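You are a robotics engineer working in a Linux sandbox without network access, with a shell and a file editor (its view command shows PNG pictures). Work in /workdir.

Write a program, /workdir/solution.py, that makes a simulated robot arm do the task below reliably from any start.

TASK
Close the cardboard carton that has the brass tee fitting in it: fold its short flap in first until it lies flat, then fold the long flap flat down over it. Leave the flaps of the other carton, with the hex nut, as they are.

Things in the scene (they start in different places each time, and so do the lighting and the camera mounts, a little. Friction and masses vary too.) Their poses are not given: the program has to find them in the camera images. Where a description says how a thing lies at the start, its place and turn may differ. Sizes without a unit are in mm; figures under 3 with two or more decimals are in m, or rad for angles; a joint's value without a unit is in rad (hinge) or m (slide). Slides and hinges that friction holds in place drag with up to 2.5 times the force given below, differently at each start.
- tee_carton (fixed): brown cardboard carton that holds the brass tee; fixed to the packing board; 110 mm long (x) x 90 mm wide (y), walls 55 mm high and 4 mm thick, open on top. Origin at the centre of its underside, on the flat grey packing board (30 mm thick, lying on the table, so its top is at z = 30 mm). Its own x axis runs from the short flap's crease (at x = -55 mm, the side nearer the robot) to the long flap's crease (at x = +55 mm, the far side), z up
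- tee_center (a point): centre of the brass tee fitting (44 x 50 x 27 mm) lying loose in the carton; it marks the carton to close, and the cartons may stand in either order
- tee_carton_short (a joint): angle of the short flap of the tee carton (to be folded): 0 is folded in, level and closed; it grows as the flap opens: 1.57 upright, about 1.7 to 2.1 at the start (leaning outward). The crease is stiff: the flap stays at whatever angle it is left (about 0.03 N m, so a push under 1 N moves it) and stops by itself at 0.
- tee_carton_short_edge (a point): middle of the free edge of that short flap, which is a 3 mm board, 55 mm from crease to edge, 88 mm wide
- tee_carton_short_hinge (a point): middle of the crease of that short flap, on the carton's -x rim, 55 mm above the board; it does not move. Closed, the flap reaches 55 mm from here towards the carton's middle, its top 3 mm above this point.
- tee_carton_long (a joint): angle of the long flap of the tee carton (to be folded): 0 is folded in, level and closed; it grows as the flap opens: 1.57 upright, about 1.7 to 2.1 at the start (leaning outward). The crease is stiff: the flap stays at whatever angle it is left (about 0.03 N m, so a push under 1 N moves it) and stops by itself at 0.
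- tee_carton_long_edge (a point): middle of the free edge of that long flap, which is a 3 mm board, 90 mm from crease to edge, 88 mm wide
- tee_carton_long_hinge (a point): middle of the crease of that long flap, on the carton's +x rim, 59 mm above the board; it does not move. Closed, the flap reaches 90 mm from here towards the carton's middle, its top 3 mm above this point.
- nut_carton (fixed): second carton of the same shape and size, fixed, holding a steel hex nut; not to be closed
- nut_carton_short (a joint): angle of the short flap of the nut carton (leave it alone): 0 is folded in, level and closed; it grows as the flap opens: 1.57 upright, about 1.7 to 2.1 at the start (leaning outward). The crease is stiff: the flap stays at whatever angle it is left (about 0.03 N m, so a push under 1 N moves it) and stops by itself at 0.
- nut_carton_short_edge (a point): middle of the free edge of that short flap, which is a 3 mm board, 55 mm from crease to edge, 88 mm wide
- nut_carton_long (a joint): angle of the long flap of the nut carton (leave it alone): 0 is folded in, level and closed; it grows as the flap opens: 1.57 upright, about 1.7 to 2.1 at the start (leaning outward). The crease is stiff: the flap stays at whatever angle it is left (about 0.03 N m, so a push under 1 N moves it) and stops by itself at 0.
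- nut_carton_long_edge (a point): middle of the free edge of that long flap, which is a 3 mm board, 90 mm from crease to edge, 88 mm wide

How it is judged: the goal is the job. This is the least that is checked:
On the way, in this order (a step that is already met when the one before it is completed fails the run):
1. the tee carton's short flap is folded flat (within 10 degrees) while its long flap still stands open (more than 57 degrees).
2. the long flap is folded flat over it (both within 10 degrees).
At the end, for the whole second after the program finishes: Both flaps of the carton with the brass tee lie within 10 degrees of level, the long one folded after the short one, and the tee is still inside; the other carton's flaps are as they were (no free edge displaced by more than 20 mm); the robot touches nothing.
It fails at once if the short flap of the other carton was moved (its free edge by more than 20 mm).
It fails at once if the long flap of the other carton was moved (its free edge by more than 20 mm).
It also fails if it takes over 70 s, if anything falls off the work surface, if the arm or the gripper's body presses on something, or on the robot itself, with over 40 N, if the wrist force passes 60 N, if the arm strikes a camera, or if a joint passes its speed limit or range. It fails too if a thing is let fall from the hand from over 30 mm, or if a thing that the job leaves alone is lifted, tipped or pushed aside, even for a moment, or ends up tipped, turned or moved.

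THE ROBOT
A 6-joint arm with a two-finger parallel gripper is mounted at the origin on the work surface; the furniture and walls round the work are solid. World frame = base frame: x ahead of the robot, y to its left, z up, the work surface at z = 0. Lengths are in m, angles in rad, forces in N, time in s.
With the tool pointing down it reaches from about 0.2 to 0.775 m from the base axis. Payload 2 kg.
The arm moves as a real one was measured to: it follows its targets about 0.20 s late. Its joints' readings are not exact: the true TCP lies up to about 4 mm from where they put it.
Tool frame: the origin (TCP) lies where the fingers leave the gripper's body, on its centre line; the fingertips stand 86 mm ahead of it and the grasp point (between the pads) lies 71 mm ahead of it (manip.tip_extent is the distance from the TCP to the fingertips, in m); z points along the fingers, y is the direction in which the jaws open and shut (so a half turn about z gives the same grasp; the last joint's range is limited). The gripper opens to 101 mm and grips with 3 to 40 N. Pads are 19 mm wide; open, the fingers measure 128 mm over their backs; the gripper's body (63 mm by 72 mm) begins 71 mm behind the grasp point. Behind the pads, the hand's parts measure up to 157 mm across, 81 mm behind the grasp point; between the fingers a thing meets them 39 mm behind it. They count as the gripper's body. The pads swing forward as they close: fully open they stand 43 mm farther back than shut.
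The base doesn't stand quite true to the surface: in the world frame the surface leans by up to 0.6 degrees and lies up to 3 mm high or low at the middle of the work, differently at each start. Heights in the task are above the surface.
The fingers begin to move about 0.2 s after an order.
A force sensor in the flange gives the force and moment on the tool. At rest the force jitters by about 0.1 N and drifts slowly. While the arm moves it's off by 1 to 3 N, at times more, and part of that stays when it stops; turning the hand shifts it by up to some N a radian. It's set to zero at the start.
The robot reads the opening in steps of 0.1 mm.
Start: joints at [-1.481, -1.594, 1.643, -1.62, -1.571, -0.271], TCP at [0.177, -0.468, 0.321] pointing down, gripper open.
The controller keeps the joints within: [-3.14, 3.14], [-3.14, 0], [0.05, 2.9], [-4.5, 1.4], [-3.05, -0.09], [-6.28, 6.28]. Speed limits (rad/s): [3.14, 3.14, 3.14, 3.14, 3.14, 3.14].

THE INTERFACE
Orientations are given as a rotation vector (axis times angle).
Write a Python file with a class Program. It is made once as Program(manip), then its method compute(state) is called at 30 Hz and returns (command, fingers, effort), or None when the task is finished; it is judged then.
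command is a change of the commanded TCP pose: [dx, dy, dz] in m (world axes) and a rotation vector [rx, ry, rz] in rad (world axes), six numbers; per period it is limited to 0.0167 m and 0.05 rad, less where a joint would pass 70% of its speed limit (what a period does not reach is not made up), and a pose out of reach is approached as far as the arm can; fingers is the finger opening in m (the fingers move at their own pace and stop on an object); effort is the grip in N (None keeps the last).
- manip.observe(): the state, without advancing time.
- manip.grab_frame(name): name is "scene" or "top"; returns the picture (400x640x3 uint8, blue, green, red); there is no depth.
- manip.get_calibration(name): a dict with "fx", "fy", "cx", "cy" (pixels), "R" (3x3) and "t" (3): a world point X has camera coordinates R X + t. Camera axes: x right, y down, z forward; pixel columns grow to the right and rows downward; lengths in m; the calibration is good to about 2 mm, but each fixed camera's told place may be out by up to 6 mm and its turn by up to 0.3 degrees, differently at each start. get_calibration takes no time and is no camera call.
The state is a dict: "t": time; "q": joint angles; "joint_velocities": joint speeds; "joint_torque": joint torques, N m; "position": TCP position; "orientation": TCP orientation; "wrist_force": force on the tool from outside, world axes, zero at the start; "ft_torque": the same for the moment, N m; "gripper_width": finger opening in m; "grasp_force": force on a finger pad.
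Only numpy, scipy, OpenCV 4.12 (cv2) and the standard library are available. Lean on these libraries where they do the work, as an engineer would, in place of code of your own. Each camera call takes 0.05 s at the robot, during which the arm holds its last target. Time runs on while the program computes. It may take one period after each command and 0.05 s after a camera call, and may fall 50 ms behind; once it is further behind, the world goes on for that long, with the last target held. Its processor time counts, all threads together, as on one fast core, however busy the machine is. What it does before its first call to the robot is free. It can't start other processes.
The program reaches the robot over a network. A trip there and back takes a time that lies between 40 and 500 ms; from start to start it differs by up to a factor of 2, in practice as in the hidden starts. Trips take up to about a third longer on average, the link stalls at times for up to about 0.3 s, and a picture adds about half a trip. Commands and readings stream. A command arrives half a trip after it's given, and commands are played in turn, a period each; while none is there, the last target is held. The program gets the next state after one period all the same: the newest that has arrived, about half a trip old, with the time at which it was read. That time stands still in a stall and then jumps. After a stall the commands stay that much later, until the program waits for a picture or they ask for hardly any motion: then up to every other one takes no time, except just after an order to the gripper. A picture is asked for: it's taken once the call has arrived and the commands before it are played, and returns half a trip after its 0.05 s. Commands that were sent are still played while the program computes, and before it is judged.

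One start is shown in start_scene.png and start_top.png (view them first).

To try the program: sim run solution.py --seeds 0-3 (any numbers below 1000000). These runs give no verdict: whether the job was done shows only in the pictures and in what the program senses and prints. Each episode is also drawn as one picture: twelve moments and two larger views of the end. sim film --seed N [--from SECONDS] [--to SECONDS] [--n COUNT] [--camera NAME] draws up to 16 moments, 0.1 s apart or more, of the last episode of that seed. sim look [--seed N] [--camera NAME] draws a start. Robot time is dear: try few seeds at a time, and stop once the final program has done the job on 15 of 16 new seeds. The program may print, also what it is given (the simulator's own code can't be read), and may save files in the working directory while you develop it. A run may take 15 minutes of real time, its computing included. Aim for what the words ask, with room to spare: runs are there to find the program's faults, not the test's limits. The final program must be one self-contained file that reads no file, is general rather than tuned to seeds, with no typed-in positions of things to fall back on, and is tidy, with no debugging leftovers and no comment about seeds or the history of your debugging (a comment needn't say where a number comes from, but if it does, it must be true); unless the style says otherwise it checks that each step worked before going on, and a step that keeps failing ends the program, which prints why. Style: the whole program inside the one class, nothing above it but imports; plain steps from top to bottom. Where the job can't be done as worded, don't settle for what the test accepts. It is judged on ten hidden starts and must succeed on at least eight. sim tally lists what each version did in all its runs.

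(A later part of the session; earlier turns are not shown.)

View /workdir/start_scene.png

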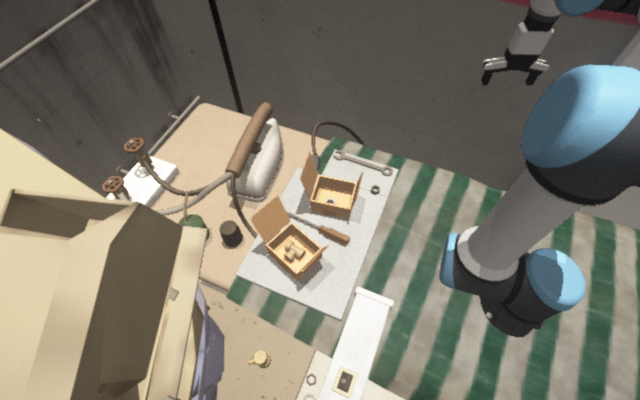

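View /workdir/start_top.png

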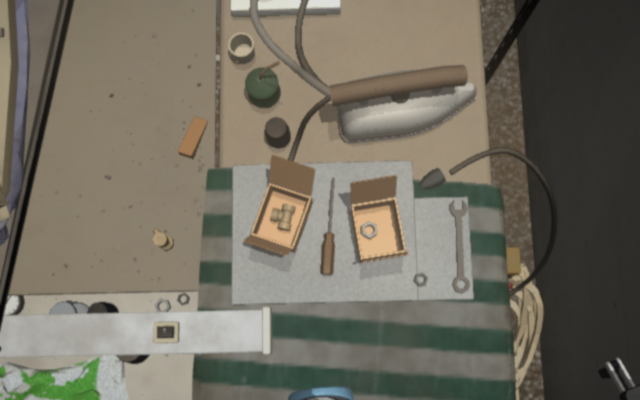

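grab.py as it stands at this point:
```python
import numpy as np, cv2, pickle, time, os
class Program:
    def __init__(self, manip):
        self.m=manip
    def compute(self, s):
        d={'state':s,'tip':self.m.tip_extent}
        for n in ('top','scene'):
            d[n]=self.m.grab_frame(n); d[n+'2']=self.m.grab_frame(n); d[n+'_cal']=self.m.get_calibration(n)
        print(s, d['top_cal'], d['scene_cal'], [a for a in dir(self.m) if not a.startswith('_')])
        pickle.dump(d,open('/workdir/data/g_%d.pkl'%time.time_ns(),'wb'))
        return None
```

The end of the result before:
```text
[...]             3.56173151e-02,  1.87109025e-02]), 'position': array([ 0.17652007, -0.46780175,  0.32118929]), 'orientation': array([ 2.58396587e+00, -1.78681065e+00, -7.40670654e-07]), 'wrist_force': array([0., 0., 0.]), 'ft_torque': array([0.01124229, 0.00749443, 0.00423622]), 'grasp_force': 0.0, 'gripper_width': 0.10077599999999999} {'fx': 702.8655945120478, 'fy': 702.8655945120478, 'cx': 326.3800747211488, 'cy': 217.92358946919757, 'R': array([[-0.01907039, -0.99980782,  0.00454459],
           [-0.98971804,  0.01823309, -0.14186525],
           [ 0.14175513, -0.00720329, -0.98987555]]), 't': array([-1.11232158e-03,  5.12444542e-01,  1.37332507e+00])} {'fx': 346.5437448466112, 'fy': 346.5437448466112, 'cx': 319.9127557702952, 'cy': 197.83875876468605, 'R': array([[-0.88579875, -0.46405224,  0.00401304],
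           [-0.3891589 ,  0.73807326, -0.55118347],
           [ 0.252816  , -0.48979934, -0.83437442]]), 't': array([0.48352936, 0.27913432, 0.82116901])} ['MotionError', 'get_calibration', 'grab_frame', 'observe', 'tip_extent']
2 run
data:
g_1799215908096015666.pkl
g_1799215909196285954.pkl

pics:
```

```bash
cd /workdir; sim look --seed 2; sim look --seed 3 --camera top; ls -la pics .; sim tally
cat > v.py <<'E'
import pickle,glob,cv2,numpy as np
for i,f in enumerate(sorted(glob.glob('data/g_*'))):
    d=pickle.load(open(f,'rb'));print(d['tip'], np.std(d['top'].astype(float)-d['top2']))
    out=[]
    for n,h in(('top',110),('scene',110)):
        c=d[n+'_cal'];print(-c['R'].T@c['t'])
        p=c['R']@np.array([.55,0,.05])+c['t'];u,v=int(c['fx']*p[0]/p[2]+c['cx']),int(c['fy']*p[1]/p[2]+c['cy'])
        out.append(cv2.resize(d[n][v-90:v+90,u-h:u+h],None,fx=4,fy=4,interpolation=cv2.INTER_CUBIC))
    cv2.imwrite(f'z{i}.png',np.hstack(out))
E
python3 v.py
```

```text
picture: /workdir/pics/look_1.png
picture: /workdir/pics/look_2.png
.:
total 680
drwxr-xr-x  4 agent agent   4096 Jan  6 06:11 .
drwxr-xr-x 23 root  root    4096 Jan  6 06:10 ..
drwxr-xr-x  2 agent agent   4096 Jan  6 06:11 data
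-rw-r--r--  1 agent agent    515 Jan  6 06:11 grab.py
drwxr-xr-x  2 agent agent   4096 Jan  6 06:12 pics
-rw-r--r--  1 agent agent 399308 Jan  1  1970 start_scene.png
-rw-r--r--  1 agent agent 272656 Jan  1  1970 start_top.png

pics:
total 676
drwxr-xr-x 2 agent agent   4096 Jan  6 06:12 .
drwxr-xr-x 4 agent agent   4096 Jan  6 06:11 ..
-rw-r--r-- 1 agent agent 410103 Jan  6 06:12 look_1.png
-rw-r--r-- 1 agent agent 270090 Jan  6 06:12 look_2.png
version 1, grab.py: 2 runs, on seeds 0-1; peak wrist force 0 N, highest fall 0 mm, largest shift of a thing to be left alone 0 mm
The program as it stands hasn't run.
0.0862 0.7526755643036557
[ 3.12478527e-01 -5.63102180e-04  1.43212403e+00]
[0.32933264 0.42056935 0.83707622]
0.0862 0.7359031431994226
[3.01099802e-01 1.34137309e-03 1.43777128e+00]
[0.30638006 0.39706763 0.83815804]
```

View /workdir/z0.png

View /workdir/z1.png

View /workdir/pics/look_1.png

View /workdir/pics/look_2.png

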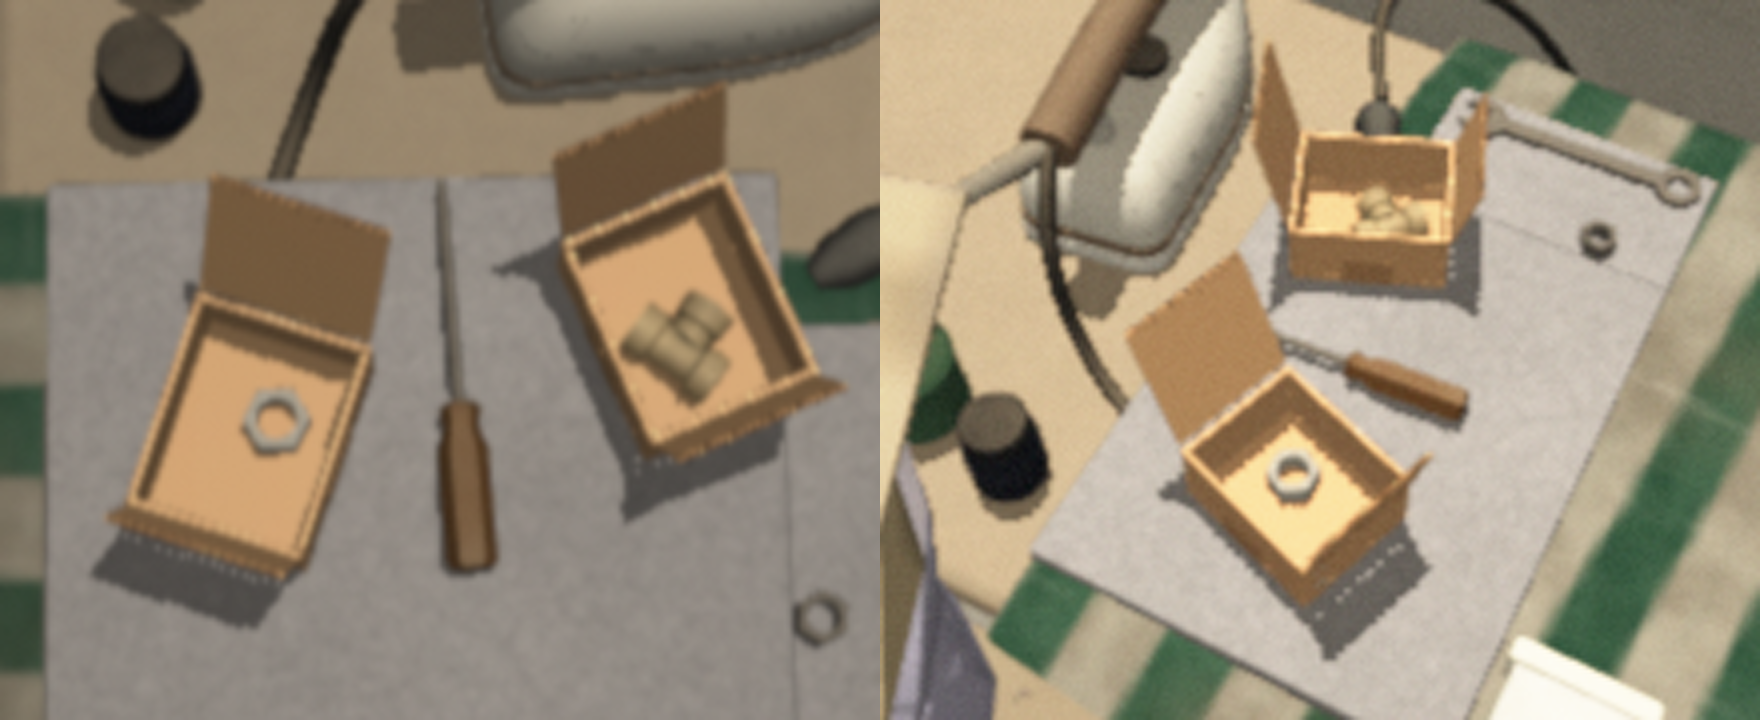

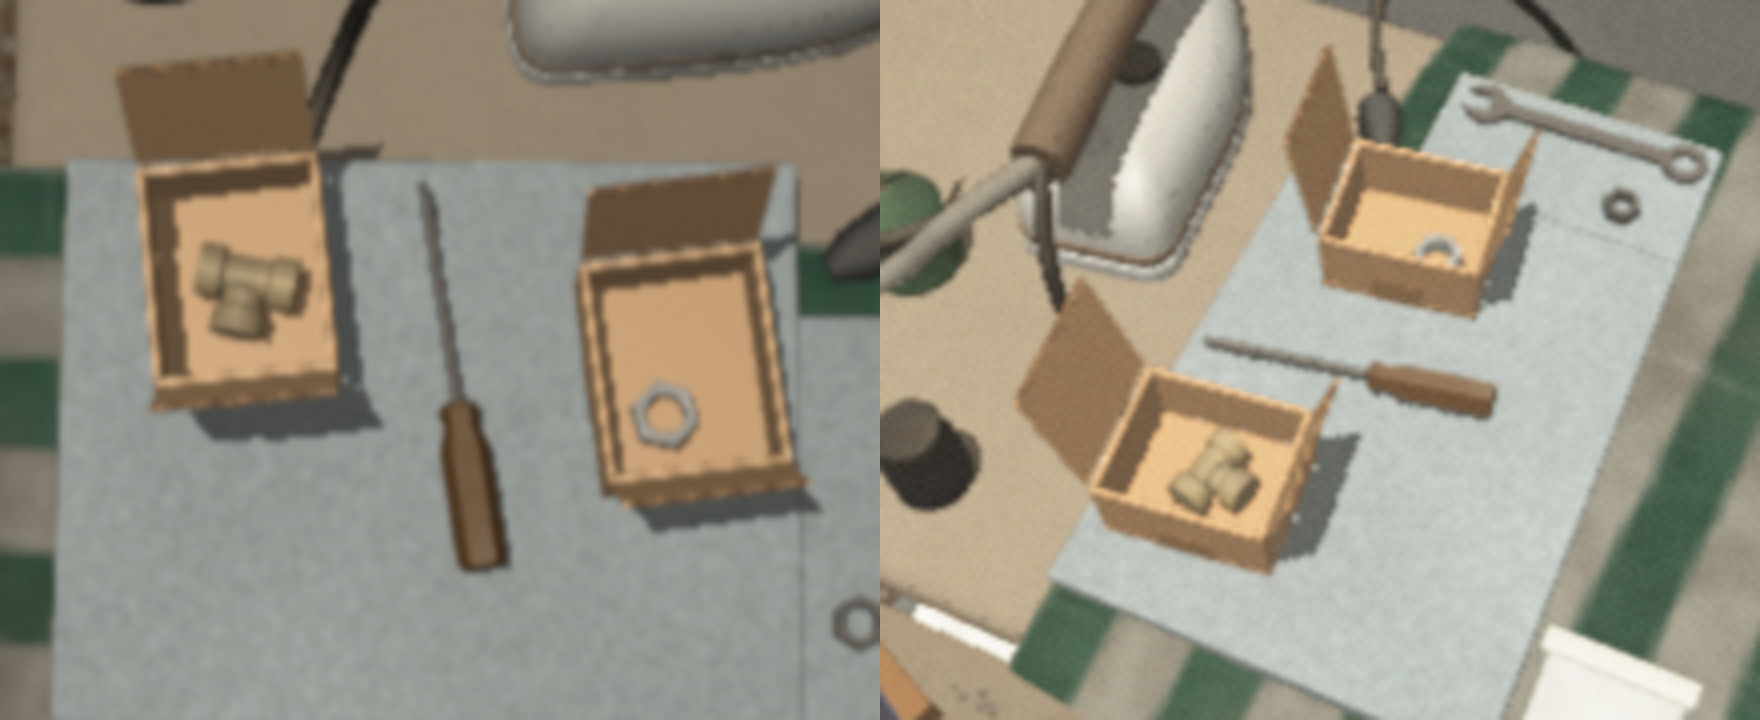

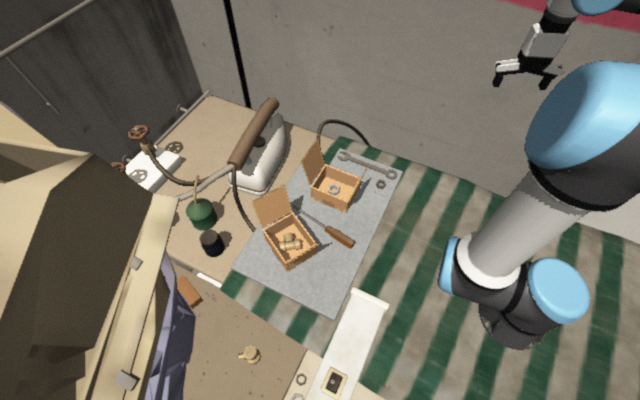

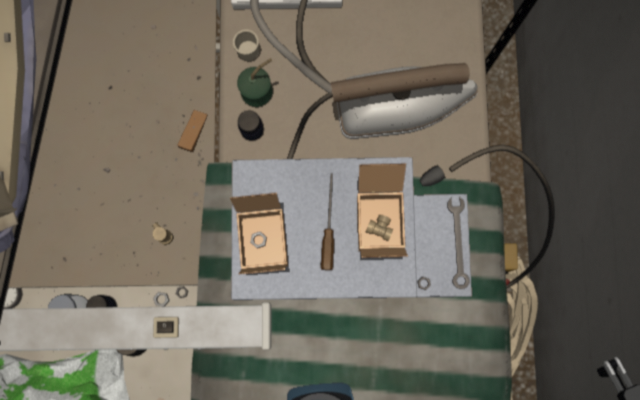

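```bash
cd /workdir; cat > grab.py <<'E'
import pickle, time
class Program:
    def __init__(self, manip):
        self.m=manip
    def compute(self, s):
        d={'state':s}
        for n in ('top','scene'):
            d[n]=self.m.grab_frame(n); d[n+'_cal']=self.m.get_calibration(n)
        pickle.dump(d,open('/workdir/data/g_%d.pkl'%time.time_ns(),'wb'))
        return None
E
sim run grab.py --seeds 2-11 | grep seed
cat > v.py <<'E'
import pickle,glob,cv2,numpy as np
def rect(im,c,z,x0=.85,y0=.3,nx=500,ny=600,s=.001):
    K=np.array([[c['fx'],0,c['cx']],[0,c['fy'],c['cy']],[0,0,1]])
    A=np.array([[0,-s,x0],[-s,0,y0],[0,0,z]])
    M=c['R']@A;M[:,2]+=c['t']
    return cv2.warpPerspective(im,K@M,(ny,nx),flags=cv2.INTER_CUBIC|cv2.WARP_INVERSE_MAP)
if __name__=='__main__':
  for n in('top','scene'):
    o=[]
    for i,f in enumerate(sorted(glob.glob('data/g_*'))):
        d=pickle.load(open(f,'rb'))
        o.append(rect(d[n],d[n+'_cal'],.085,y0=.25,ny=500,nx=450))
    cv2.imwrite(f'all_{n}.png',np.vstack([np.hstack(o[i:i+4]) for i in range(0,12,4)]))
E
python3 v.py
```

View /workdir/all_top.png

View /workdir/all_scene.png

```text
seed 2: ran (2.48 s)
seed 3: ran (2.56 s)
seed 4: ran (2.78 s)
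seed 5: ran (2.4 s)
seed 6: ran (2.63 s)
seed 7: ran (2.34 s)
seed 8: ran (2.47 s)
seed 9: ran (2.37 s)
seed 10: ran (2.23 s)
seed 11: ran (2.53 s)
```

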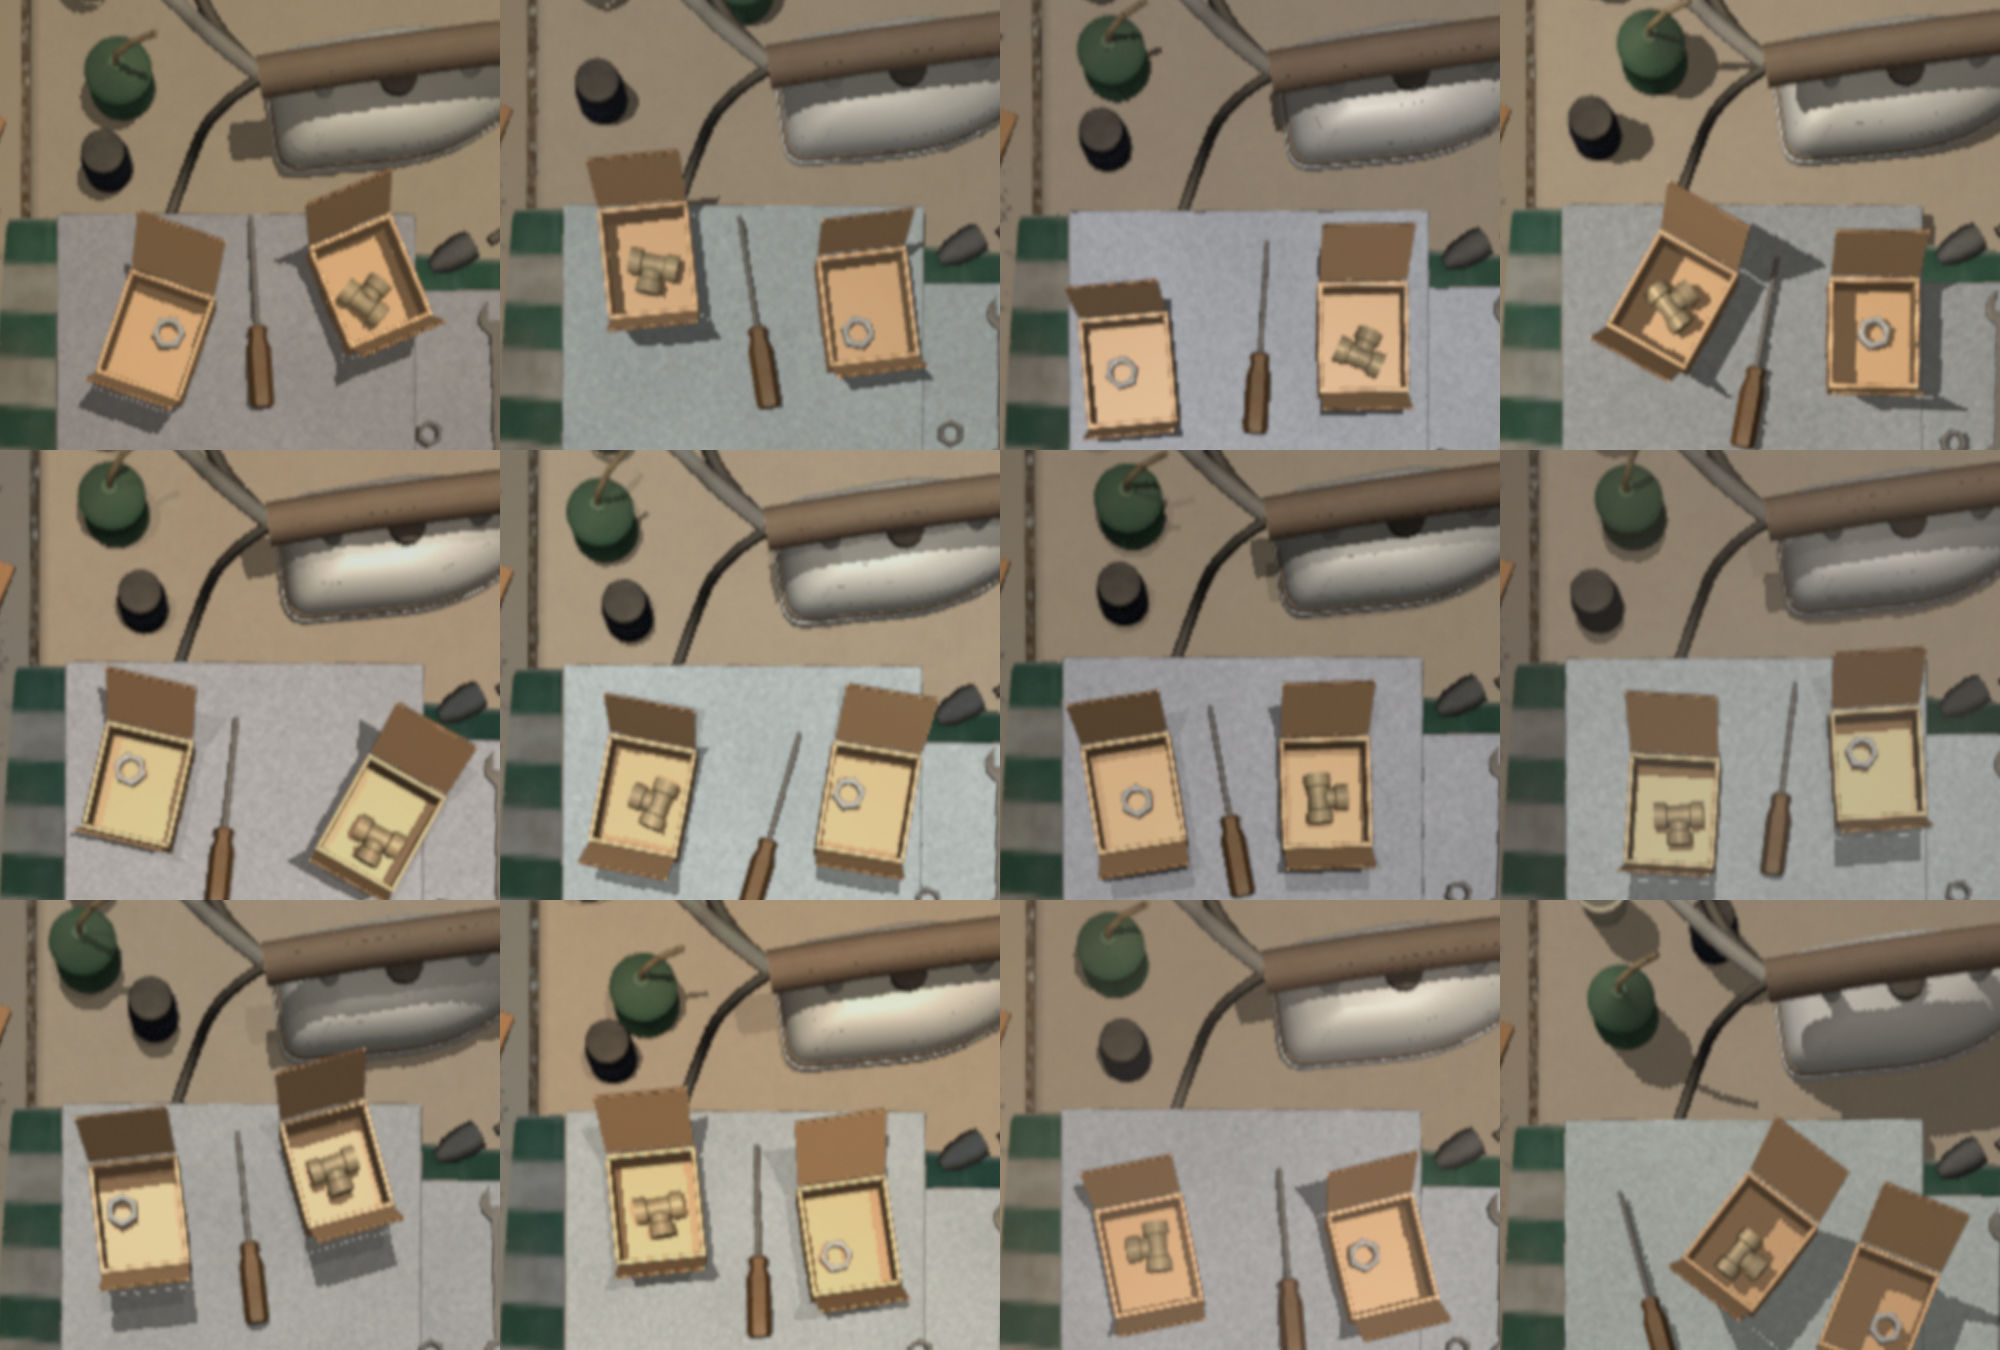

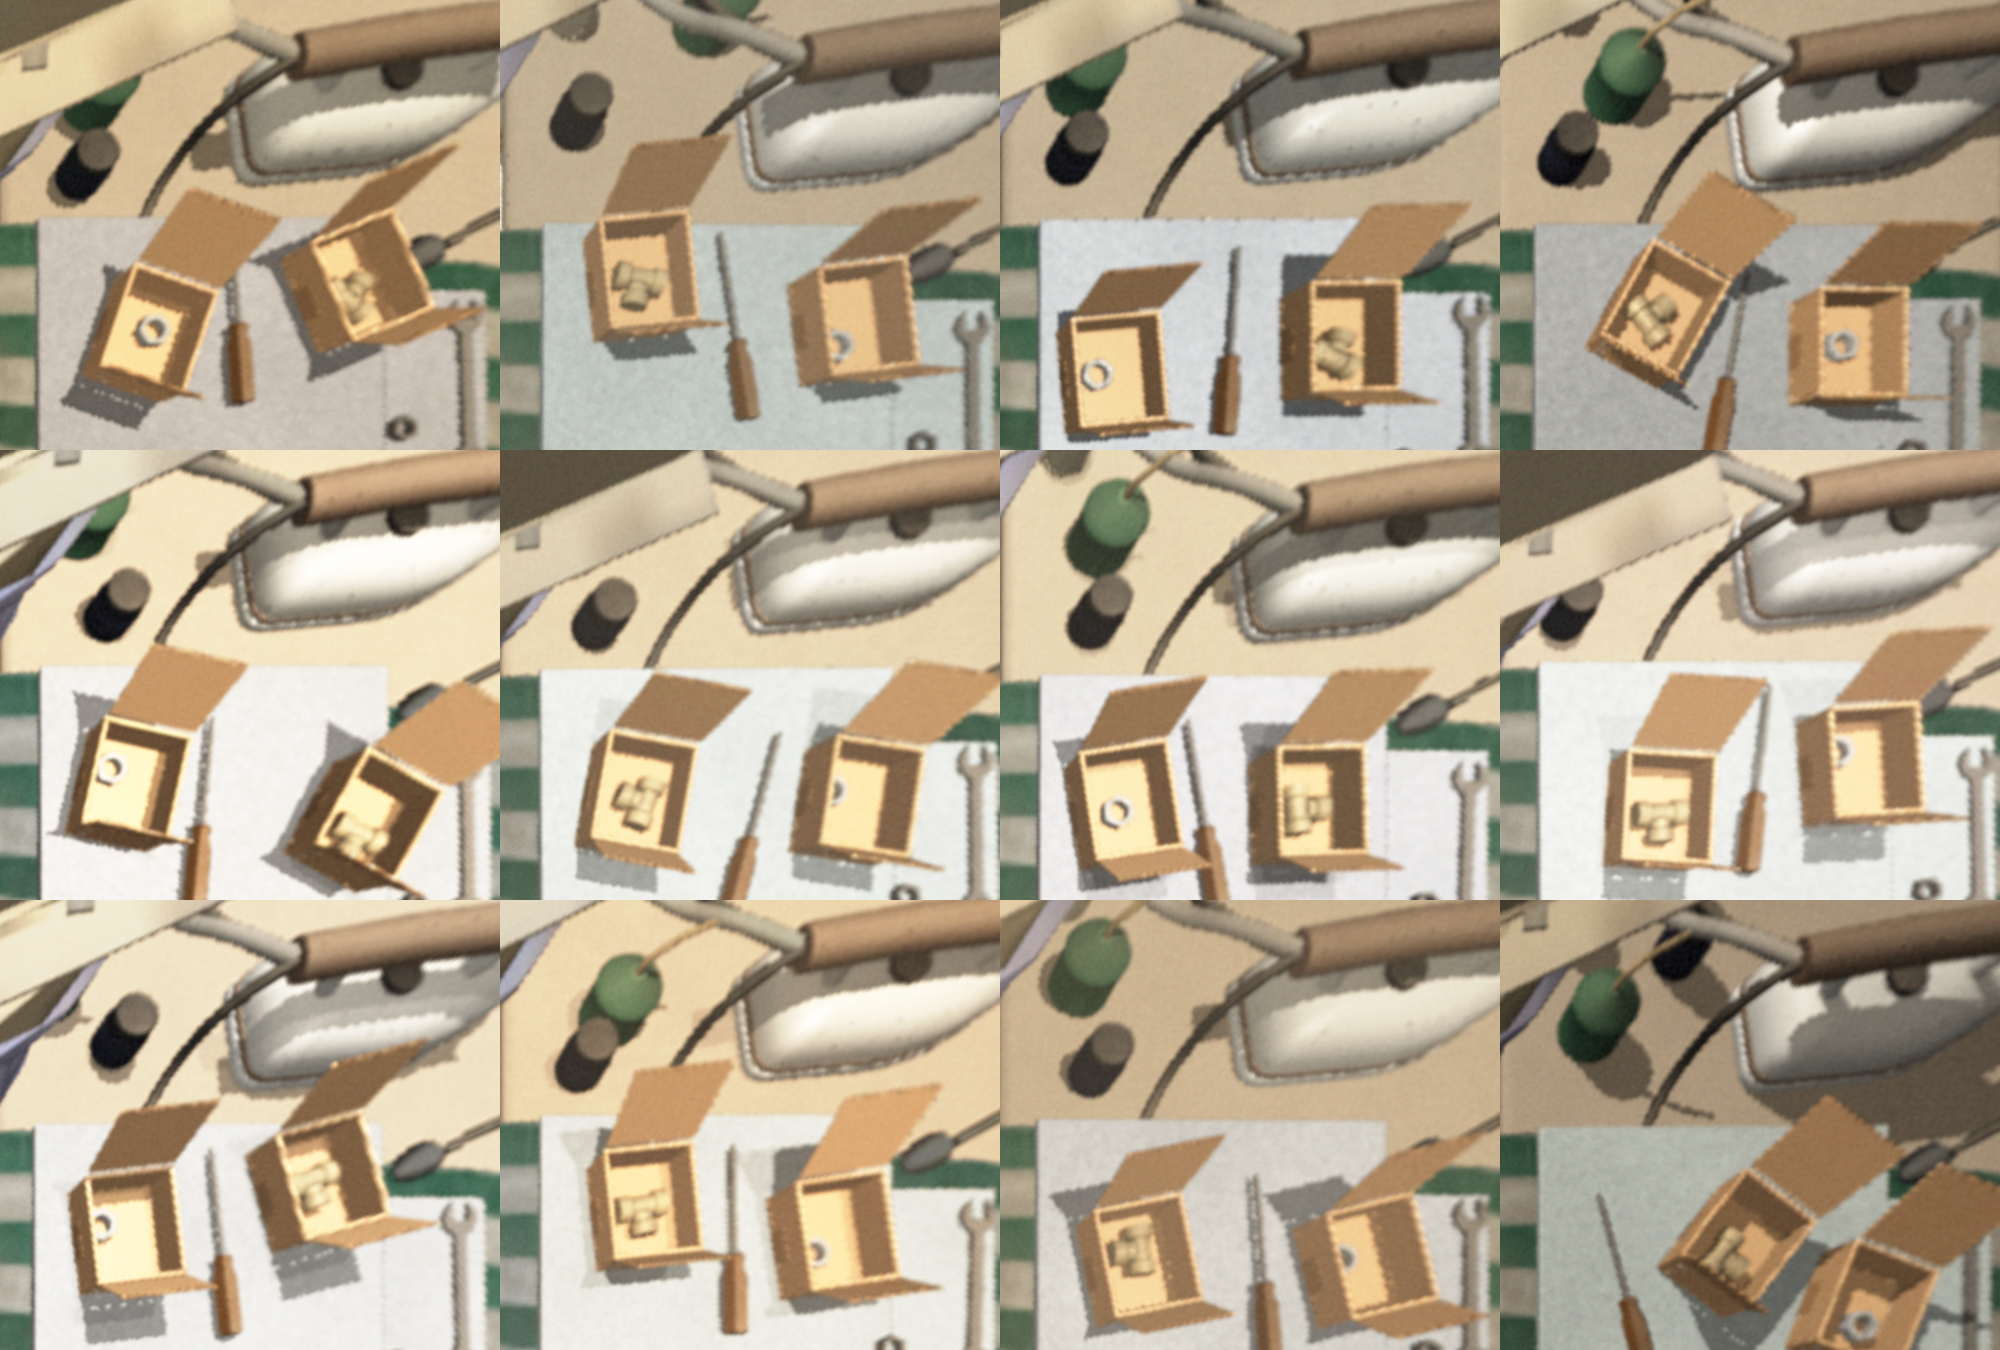

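```bash
cd /workdir; cat > solution.py <<'E'
import cv2
import numpy as np
from scipy.ndimage import map_coordinates
from scipy.optimize import minimize
from scipy.spatial.transform import Rotation


class Program:
    """Closes the carton that holds the brass tee, folding each flap with the shut fingertips.

    A carton's pose is (x, y, yaw). Points "in the carton" have x and y along the carton's own
    axes and z above the work surface.
    """

    CAMERAS = ("top", "scene")
    RATE = 30.0

    # The carton.
    BOARD_Z = 0.030
    RIM_Z = 0.085
    RIM_HALF = (0.053, 0.043)       # to the middle of the walls
    FLAP_HALF_WIDTH = 0.044
    FLAP_THICKNESS = 0.003
    # hinge: (x, z) in the carton; inward: sense of x in which the flap closes;
    # lever: distance from the hinge at which the fingertips push.
    FLAPS = {
        "short": dict(hinge=(-0.055, 0.085), inward=1.0, length=0.055, lever=0.038),
        "long": dict(hinge=(0.055, 0.089), inward=-1.0, length=0.090, lever=0.068),
    }
    FLAT = np.radians(7.0)
    OPEN = np.radians(70.0)

    # The hand.
    FINGER_HALF = 0.0095
    FINGER_GAP = 0.002
    GRIP = 20.0
    TRAVEL_Z = 0.23                 # fingertip height that clears upright flaps
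    CLEARANCE = 0.020               # left between finger and flap on the way down
    STOP_FORCE = 7.0                # well above the crease's drag: the flap is on its stop
    BUMP_FORCE = 15.0
    HEIGHT_DOUBT = 0.010            # how far the stop may be from its nominal height
    TRIES = 3

    class Failure(Exception):
        """A step did not work."""

    def __init__(self, manip):
        self.manip = manip
        self.calibration = {name: manip.get_calibration(name) for name in self.CAMERAS}
        self.state = None
        self.steps = self.job()

    def compute(self, state):
        self.state = state
        try:
            return next(self.steps), self.FINGER_GAP, self.GRIP
        except StopIteration:
            return None

    # ---------------------------------------------------------------- vision

    @staticmethod
    def to_world(pose, points):
        turned = np.asarray(points) @ Rotation.from_euler("z", pose[2]).as_matrix().T
        return turned + (pose[0], pose[1], 0.0)

    def project(self, camera, points):
        c = self.calibration[camera]
        seen = points @ c["R"].T + c["t"]
        return seen[..., :2] / seen[..., 2:] * (c["fx"], c["fy"]) + (c["cx"], c["cy"])

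    @staticmethod
    def sample(image, pixels):
        """Interpolated values of an image at (column, row) positions, channels last."""
        where = [pixels[..., 1], pixels[..., 0]]
        return np.stack([map_coordinates(channel, where, order=1, mode="nearest")
                         for channel in cv2.split(image)], axis=-1)

    def look(self):
        return {name: self.manip.grab_frame(name).astype(np.float32) for name in self.CAMERAS}

    @staticmethod
    def rim_strength(picture):
        """How much each pixel looks like a rim: a thin line of lit cardboard."""
        cardboard = np.maximum(picture[..., 2] - 0.6 * picture[..., 0], 0.0)
        disc = cv2.getStructuringElement(cv2.MORPH_ELLIPSE, (5, 5))
        return np.sqrt(cv2.morphologyEx(cardboard, cv2.MORPH_TOPHAT, disc))

    def rim_points(self):
        corners = np.array([(1, 1), (-1, 1), (-1, -1), (1, -1)]) * self.RIM_HALF
        outline = np.linspace(corners, np.roll(corners, 1, axis=0), 40).reshape(-1, 2)
        return np.column_stack([outline, np.full(len(outline), self.RIM_Z)])

    def search_rim(self, camera, strength, xs, ys, yaws, others=()):
        """Best rim pose and its score on an even grid of poses, away from the other cartons."""
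        step = xs[1] - xs[0]
        pad = int(np.hypot(*self.RIM_HALF) / step) + 2
        gx, gy = (v[0] + step * np.arange(-pad, len(v) + pad) for v in (xs, ys))
        plane = np.stack(np.broadcast_arrays(gx[:, None], gy[None, :], self.RIM_Z), axis=-1)
        plan_view = self.sample(strength, self.project(camera, plane))[..., 0]
        rim = self.rim_points()
        scores = []
        for yaw in yaws:
            cells = np.rint(self.to_world((0, 0, yaw), rim)[:, :2] / step).astype(int) + pad
            template = np.zeros((2 * pad + 1, 2 * pad + 1), np.float32)
            template[cells[:, 0], cells[:, 1]] = 1.0
            scores.append(cv2.matchTemplate(plan_view, template / template.sum(), cv2.TM_CCORR))
        scores = np.array(scores)
        for x, y, _ in others:
            scores[:, np.hypot(xs[:, None] - x, ys[None, :] - y) < 2 * self.RIM_HALF[1]] = 0.0
        k, i, j = np.unravel_index(scores.argmax(), scores.shape)

        def cost(pose):
            return -self.sample(strength, self.project(camera, self.to_world(pose, rim))).mean()

        guess = np.array([xs[i], ys[j], yaws[k]])
        simplex = np.vstack([guess, guess + np.diag([step, step, 0.03])])
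        fit = minimize(cost, guess, method="Nelder-Mead",
                       options=dict(initial_simplex=simplex, xatol=2e-4, fatol=1e-2))
        return fit.x, -fit.fun

    def find_cartons(self, pictures):
        """Both cartons, each as its pose per camera (the calibrations disagree a little)."""
        strength = {name: self.rim_strength(pictures[name]) for name in self.CAMERAS}
        near = np.arange(-0.024, 0.025, 0.002)
        cartons = []
        for _ in range(2):
            top, score = self.search_rim(
                "top", strength["top"], np.arange(0.25, 0.75, 0.002), np.arange(-0.4, 0.4, 0.002),
                np.radians(np.arange(-75, 76, 3)), [carton["top"] for carton in cartons])
            scene, score2 = self.search_rim(
                "scene", strength["scene"], top[0] + near, top[1] + near, [top[2]])
            print('DBG', np.round(top,3), np.round((scene-top)*1000,1), round(score,1), round(score2,1))
            cartons.append({"top": top, "scene": scene})
        return cartons

    def brassiness(self, picture, pose):
        """Share of a carton's inside that looks like brass, less the share that looks like steel."""
        inside = np.mgrid[-0.048:0.048:49j, -0.038:0.038:39j, 0.05:0.05:1j].reshape(3, -1).T
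        blue, green, red = self.sample(picture, self.project("top", self.to_world(pose, inside))).T
        steel = blue > 0.8 * red
        brass = (green > 0.83 * red) & (red < 0.85 * np.percentile(red, 98)) & ~steel
        print('DBG  brass',brass.mean().round(3),'steel',steel.mean().round(3))
        return brass.mean() - steel.mean()

    def flap_outline(self, flap, angles):
        """Corners of a flap in the carton, from hinge to hinge round its free edge, per angle."""
        along = np.array([0.15, 1.0, 1.0, 0.15]) * flap["length"]
        across = np.array([-1.0, -1.0, 1.0, 1.0]) * self.FLAP_HALF_WIDTH
        cos, sin = np.cos(angles)[:, None], np.sin(angles)[:, None]
        middle = self.FLAP_THICKNESS / 2
        x = flap["hinge"][0] + flap["inward"] * (along * cos - middle * sin)
        z = flap["hinge"][1] + along * sin + middle * cos
        return np.stack(np.broadcast_arrays(x, across, z), axis=-1)

    def flap_scores(self, pictures, carton, name):
        angles = np.radians(np.arange(-4.0, 131.0))
        outline = self.flap_outline(self.FLAPS[name], angles)
        score = []
        for camera in self.CAMERAS:
            corners = self.project(camera, self.to_world(carton[camera], outline))
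            side = np.diff(corners, axis=1)
            normal = side[..., ::-1] * (1, -1) / np.linalg.norm(side, axis=-1, keepdims=True)
            pixels = corners[:, :-1] + np.linspace(0.05, 0.95, 20)[:, None, None, None] * side
            jump = (self.sample(pictures[camera], pixels + normal)
                    - self.sample(pictures[camera], pixels - normal))
            score.append(np.sqrt(np.linalg.norm(jump, axis=-1)).mean(axis=0))
        return angles, np.array(score)

    def job(self):
        yield
E
cat > t.py <<'E'
import pickle,glob,cv2,numpy as np,time,sys
from solution import Program
class M:
    def __init__(s,d): s.d=d; s.tip_extent=.0862
    def get_calibration(s,n): return s.d[n+'_cal']
    def grab_frame(s,n): return s.d[n]
def draw(p,pics,cs,angs):
    o=[]
    for cam in p.CAMERAS:
        im=cv2.resize(pics[cam].astype(np.uint8),None,fx=3,fy=3,interpolation=cv2.INTER_CUBIC)
        for c,a in zip(cs,angs):
            for q in p.project(cam,p.to_world(c[cam],p.rim_points()))[::9]: cv2.circle(im,tuple(int(x) for x in q*3+1.5),1,(255,0,0),-1)
            for n in a:
                q=p.project(cam,p.to_world(c[cam],p.flap_outline(p.FLAPS[n],np.array([a[n]]))[0]))
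                cv2.polylines(im,[(q*3+1.5).astype(np.int32)],False,(0,255,0),1)
        u,v=(p.project(cam,np.array([*np.mean([c[cam][:2] for c in cs],0),.1]))*3).astype(int)
        o.append(im[v-200:v+200,u-250:u+250])
    return np.hstack(o)
if __name__=='__main__':
  O=[]
  for i,f in enumerate(sorted(glob.glob('data/g_*'))):
    p=Program(M(pickle.load(open(f,'rb'))));pics=p.look();t=time.process_time()
    print('--',i);cs=p.find_cartons(pics);A=[]
    for c in cs:
        p.brassiness(pics['top'],c['top']);a={}
        for n in p.FLAPS:
            an,s=p.flap_scores(pics,c,n);tot=s.mean((0,2));a[n]=an[tot.argmax()]
            print('    ',n,np.degrees(a[n]).round(),np.degrees(an[s.mean(2).argmax(1)]).round(),tot.max().round(1),tot[abs(an-a[n])>.2].max().round(1))
        A.append(a)
    print(time.process_time()-t);O.append(draw(p,pics,cs,A))
  cv2.imwrite('fit.png',np.vstack([np.hstack(O[i:i+2]) for i in range(0,12,2)]))
E
python3 t.py
```

View /workdir/fit.png

```text
-- 0
DBG [ 0.57  -0.12   0.392] [ 6.1 -2.4 -0.2] 4.8 5.3
DBG [ 0.516  0.095 -0.336] [ 6.7 -4.4 14.5] 4.6 4.5
DBG  brass 0.188 steel 0.0
     short -1.0 [95. 86.] 7.5 6.8
     long 102.0 [102. 102.] 8.6 6.7
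DBG  brass 0.038 steel 0.037
     short 103.0 [ 93. 103.] 7.6 7.0
     long 115.0 [116. 115.] 8.2 5.9
0.7749634750000001
-- 1
DBG [ 0.544 -0.117  0.125] [-8.9 -1.1 -3.6] 5.3 5.0
DBG [0.591 0.103 0.102] [-8.3 -2.5  2.1] 4.3 4.7
DBG  brass 0.027 steel 0.053
     short 97.0 [97. 99.] 7.2 7.1
     long 98.0 [98. 98.] 9.1 7.9
DBG  brass 0.218 steel 0.0
     short 111.0 [101. 104.] 7.0 6.9
     long 105.0 [105. 105.] 7.3 6.6
0.7198964989999999
-- 2
DBG [0.48  0.123 0.089] [ 1.4  7.2 -1. ] 4.0 5.2
DBG [ 0.513 -0.113  0.014] [ 1.6  7.3 -5.4] 3.9 5.3
DBG  brass 0.036 steel 0.053
     short 96.0 [96. 97.] 9.7 7.9
     long 97.0 [97. 97.] 10.6 6.9
DBG  brass 0.228 steel 0.0
     short 113.0 [119. 113.] 8.3 7.5
     long 114.0 [114. 114.] 8.4 7.1
0.6563864430000002
-- 3
DBG [ 0.552  0.079 -0.514] [-9.   6.7  3.1] 5.8 5.5
DBG [ 0.518 -0.123 -0.004] [ -8.5  11.1 -14.3] 5.6 3.9
DBG  brass 0.197 steel 0.0
     short 113.0 [113.   3.] 8.3 7.2
     long 108.0 [108.  29.] 6.9 6.8
DBG  brass 0.031 steel 0.057
     short 103.0 [ 97. 103.] 7.2 6.0
     long 104.0 [68. 62.] 7.4 6.6
0.662091325
-- 4
DBG [ 0.517  0.113 -0.229] [ 7.4  0.8 18.7] 4.2 4.1
DBG [ 0.478 -0.131 -0.504] [7.6 0.7 4.7] 3.6 4.6
DBG  brass 0.1 steel 0.048
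     short 103.0 [ 95. 102.] 9.5 8.0
     long 109.0 [111. 107.] 8.2 6.9
DBG  brass 0.275 steel 0.0
     short 110.0 [ 96. 111.] 9.0 7.9
     long 113.0 [114.  -4.] 8.4 7.4
0.6819443129999998
-- 5
DBG [ 0.499 -0.118 -0.166] [ 5.7 -4.2 17.2] 3.9 4.9
DBG [ 0.505  0.108 -0.195] [ 3.3 -2.3 14.3] 3.9 4.5
DBG  brass 0.048 steel 0.055
     short 110.0 [111. 105.] 8.7 7.3
     long 115.0 [115. 115.] 8.6 6.9
DBG  brass 0.271 steel 0.0
     short -4.0 [119.  -4.] 8.6 7.8
     long 103.0 [102. 103.] 11.2 7.7
0.661432134
-- 6
DBG [0.508 0.117 0.161] [-7.3  2.  -3.5] 4.5 4.9
DBG [ 0.508 -0.076  0.032] [-7.9  3.8 -2.3] 3.9 5.0
DBG  brass 0.041 steel 0.053
     short -4.0 [127.  -4.] 7.8 7.5
     long 102.0 [102. 102.] 10.9 7.0
DBG  brass 0.244 steel 0.0
     short 115.0 [ 97. 114.] 7.8 7.7
     long 112.0 [112.  65.] 8.8 7.3
0.6879046259999999
-- 7
DBG [ 0.538 -0.129  0.068] [ 3.1  2.6 -4.2] 3.6 4.8
DBG [ 0.49   0.079 -0.06 ] [2.9 2.  6.7] 3.3 4.4
DBG  brass 0.08 steel 0.078
     short 98.0 [97. 99.] 8.2 7.4
     long 113.0 [113. 113.] 8.4 7.7
DBG  brass 0.294 steel 0.0
     short 96.0 [95. 97.] 9.0 8.0
     long 118.0 [118. 118.] 9.3 6.9
0.6638864559999993
-- 8
DBG [0.537 0.112 0.115] [-12.1   3.6  11.6] 3.6 4.6
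DBG [ 0.587 -0.087  0.271] [-11.8   4.8  17.1] 3.8 4.8
DBG  brass 0.075 steel 0.063
     short -4.0 [114.  -4.] 7.8 7.3
     long 104.0 [104. 104.] 11.2 6.6
DBG  brass 0.266 steel 0.0
     short -4.0 [114.  -4.] 7.9 7.8
     long 103.0 [103. 104.] 7.6 7.1
0.6579234830000011
-- 9
DBG [ 0.515 -0.099  0.151] [ 5.   2.2 -1.7] 3.9 4.5
DBG [0.545 0.095 0.103] [4.6 2.3 3.6] 3.6 4.7
DBG  brass 0.077 steel 0.025
     short 111.0 [119. 111.] 8.2 7.7
     long 119.0 [119.  -4.] 7.7 6.8
DBG  brass 0.227 steel 0.0
     short 100.0 [ 99. 101.] 8.8 7.8
     long 112.0 [112.  -4.] 8.0 7.6
0.6575267920000005
-- 10
DBG [0.495 0.102 0.201] [-0.   0.4  4.9] 5.2 4.8
DBG [ 0.495 -0.133  0.242] [0.1 0.5 6.9] 5.0 5.1
DBG  brass 0.202 steel 0.0
     short 115.0 [ 96. 115.] 8.5 7.3
     long 102.0 [102. 102.] 8.3 5.9
DBG  brass 0.031 steel 0.049
     short 119.0 [119. 119.] 8.4 7.2
     long 103.0 [104. 103.] 7.5 6.1
0.6600365920000009
-- 11
DBG [ 0.51   0.    -0.655] [ 4.3  1.7 -4.7] 4.8 4.0
DBG [ 0.441 -0.129 -0.38 ] [ 4.3  2.2 -1.8] 4.7 4.4
DBG  brass 0.184 steel 0.0
     short 111.0 [110. 112.] 7.1 5.9
     long 116.0 [117. 115.] 8.2 6.1
DBG  brass 0.028 steel 0.059
     short 111.0 [ 94. 112.] 7.1 6.4
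     long 120.0 [120. 120.] 8.3 6.6
0.6676805759999986
```

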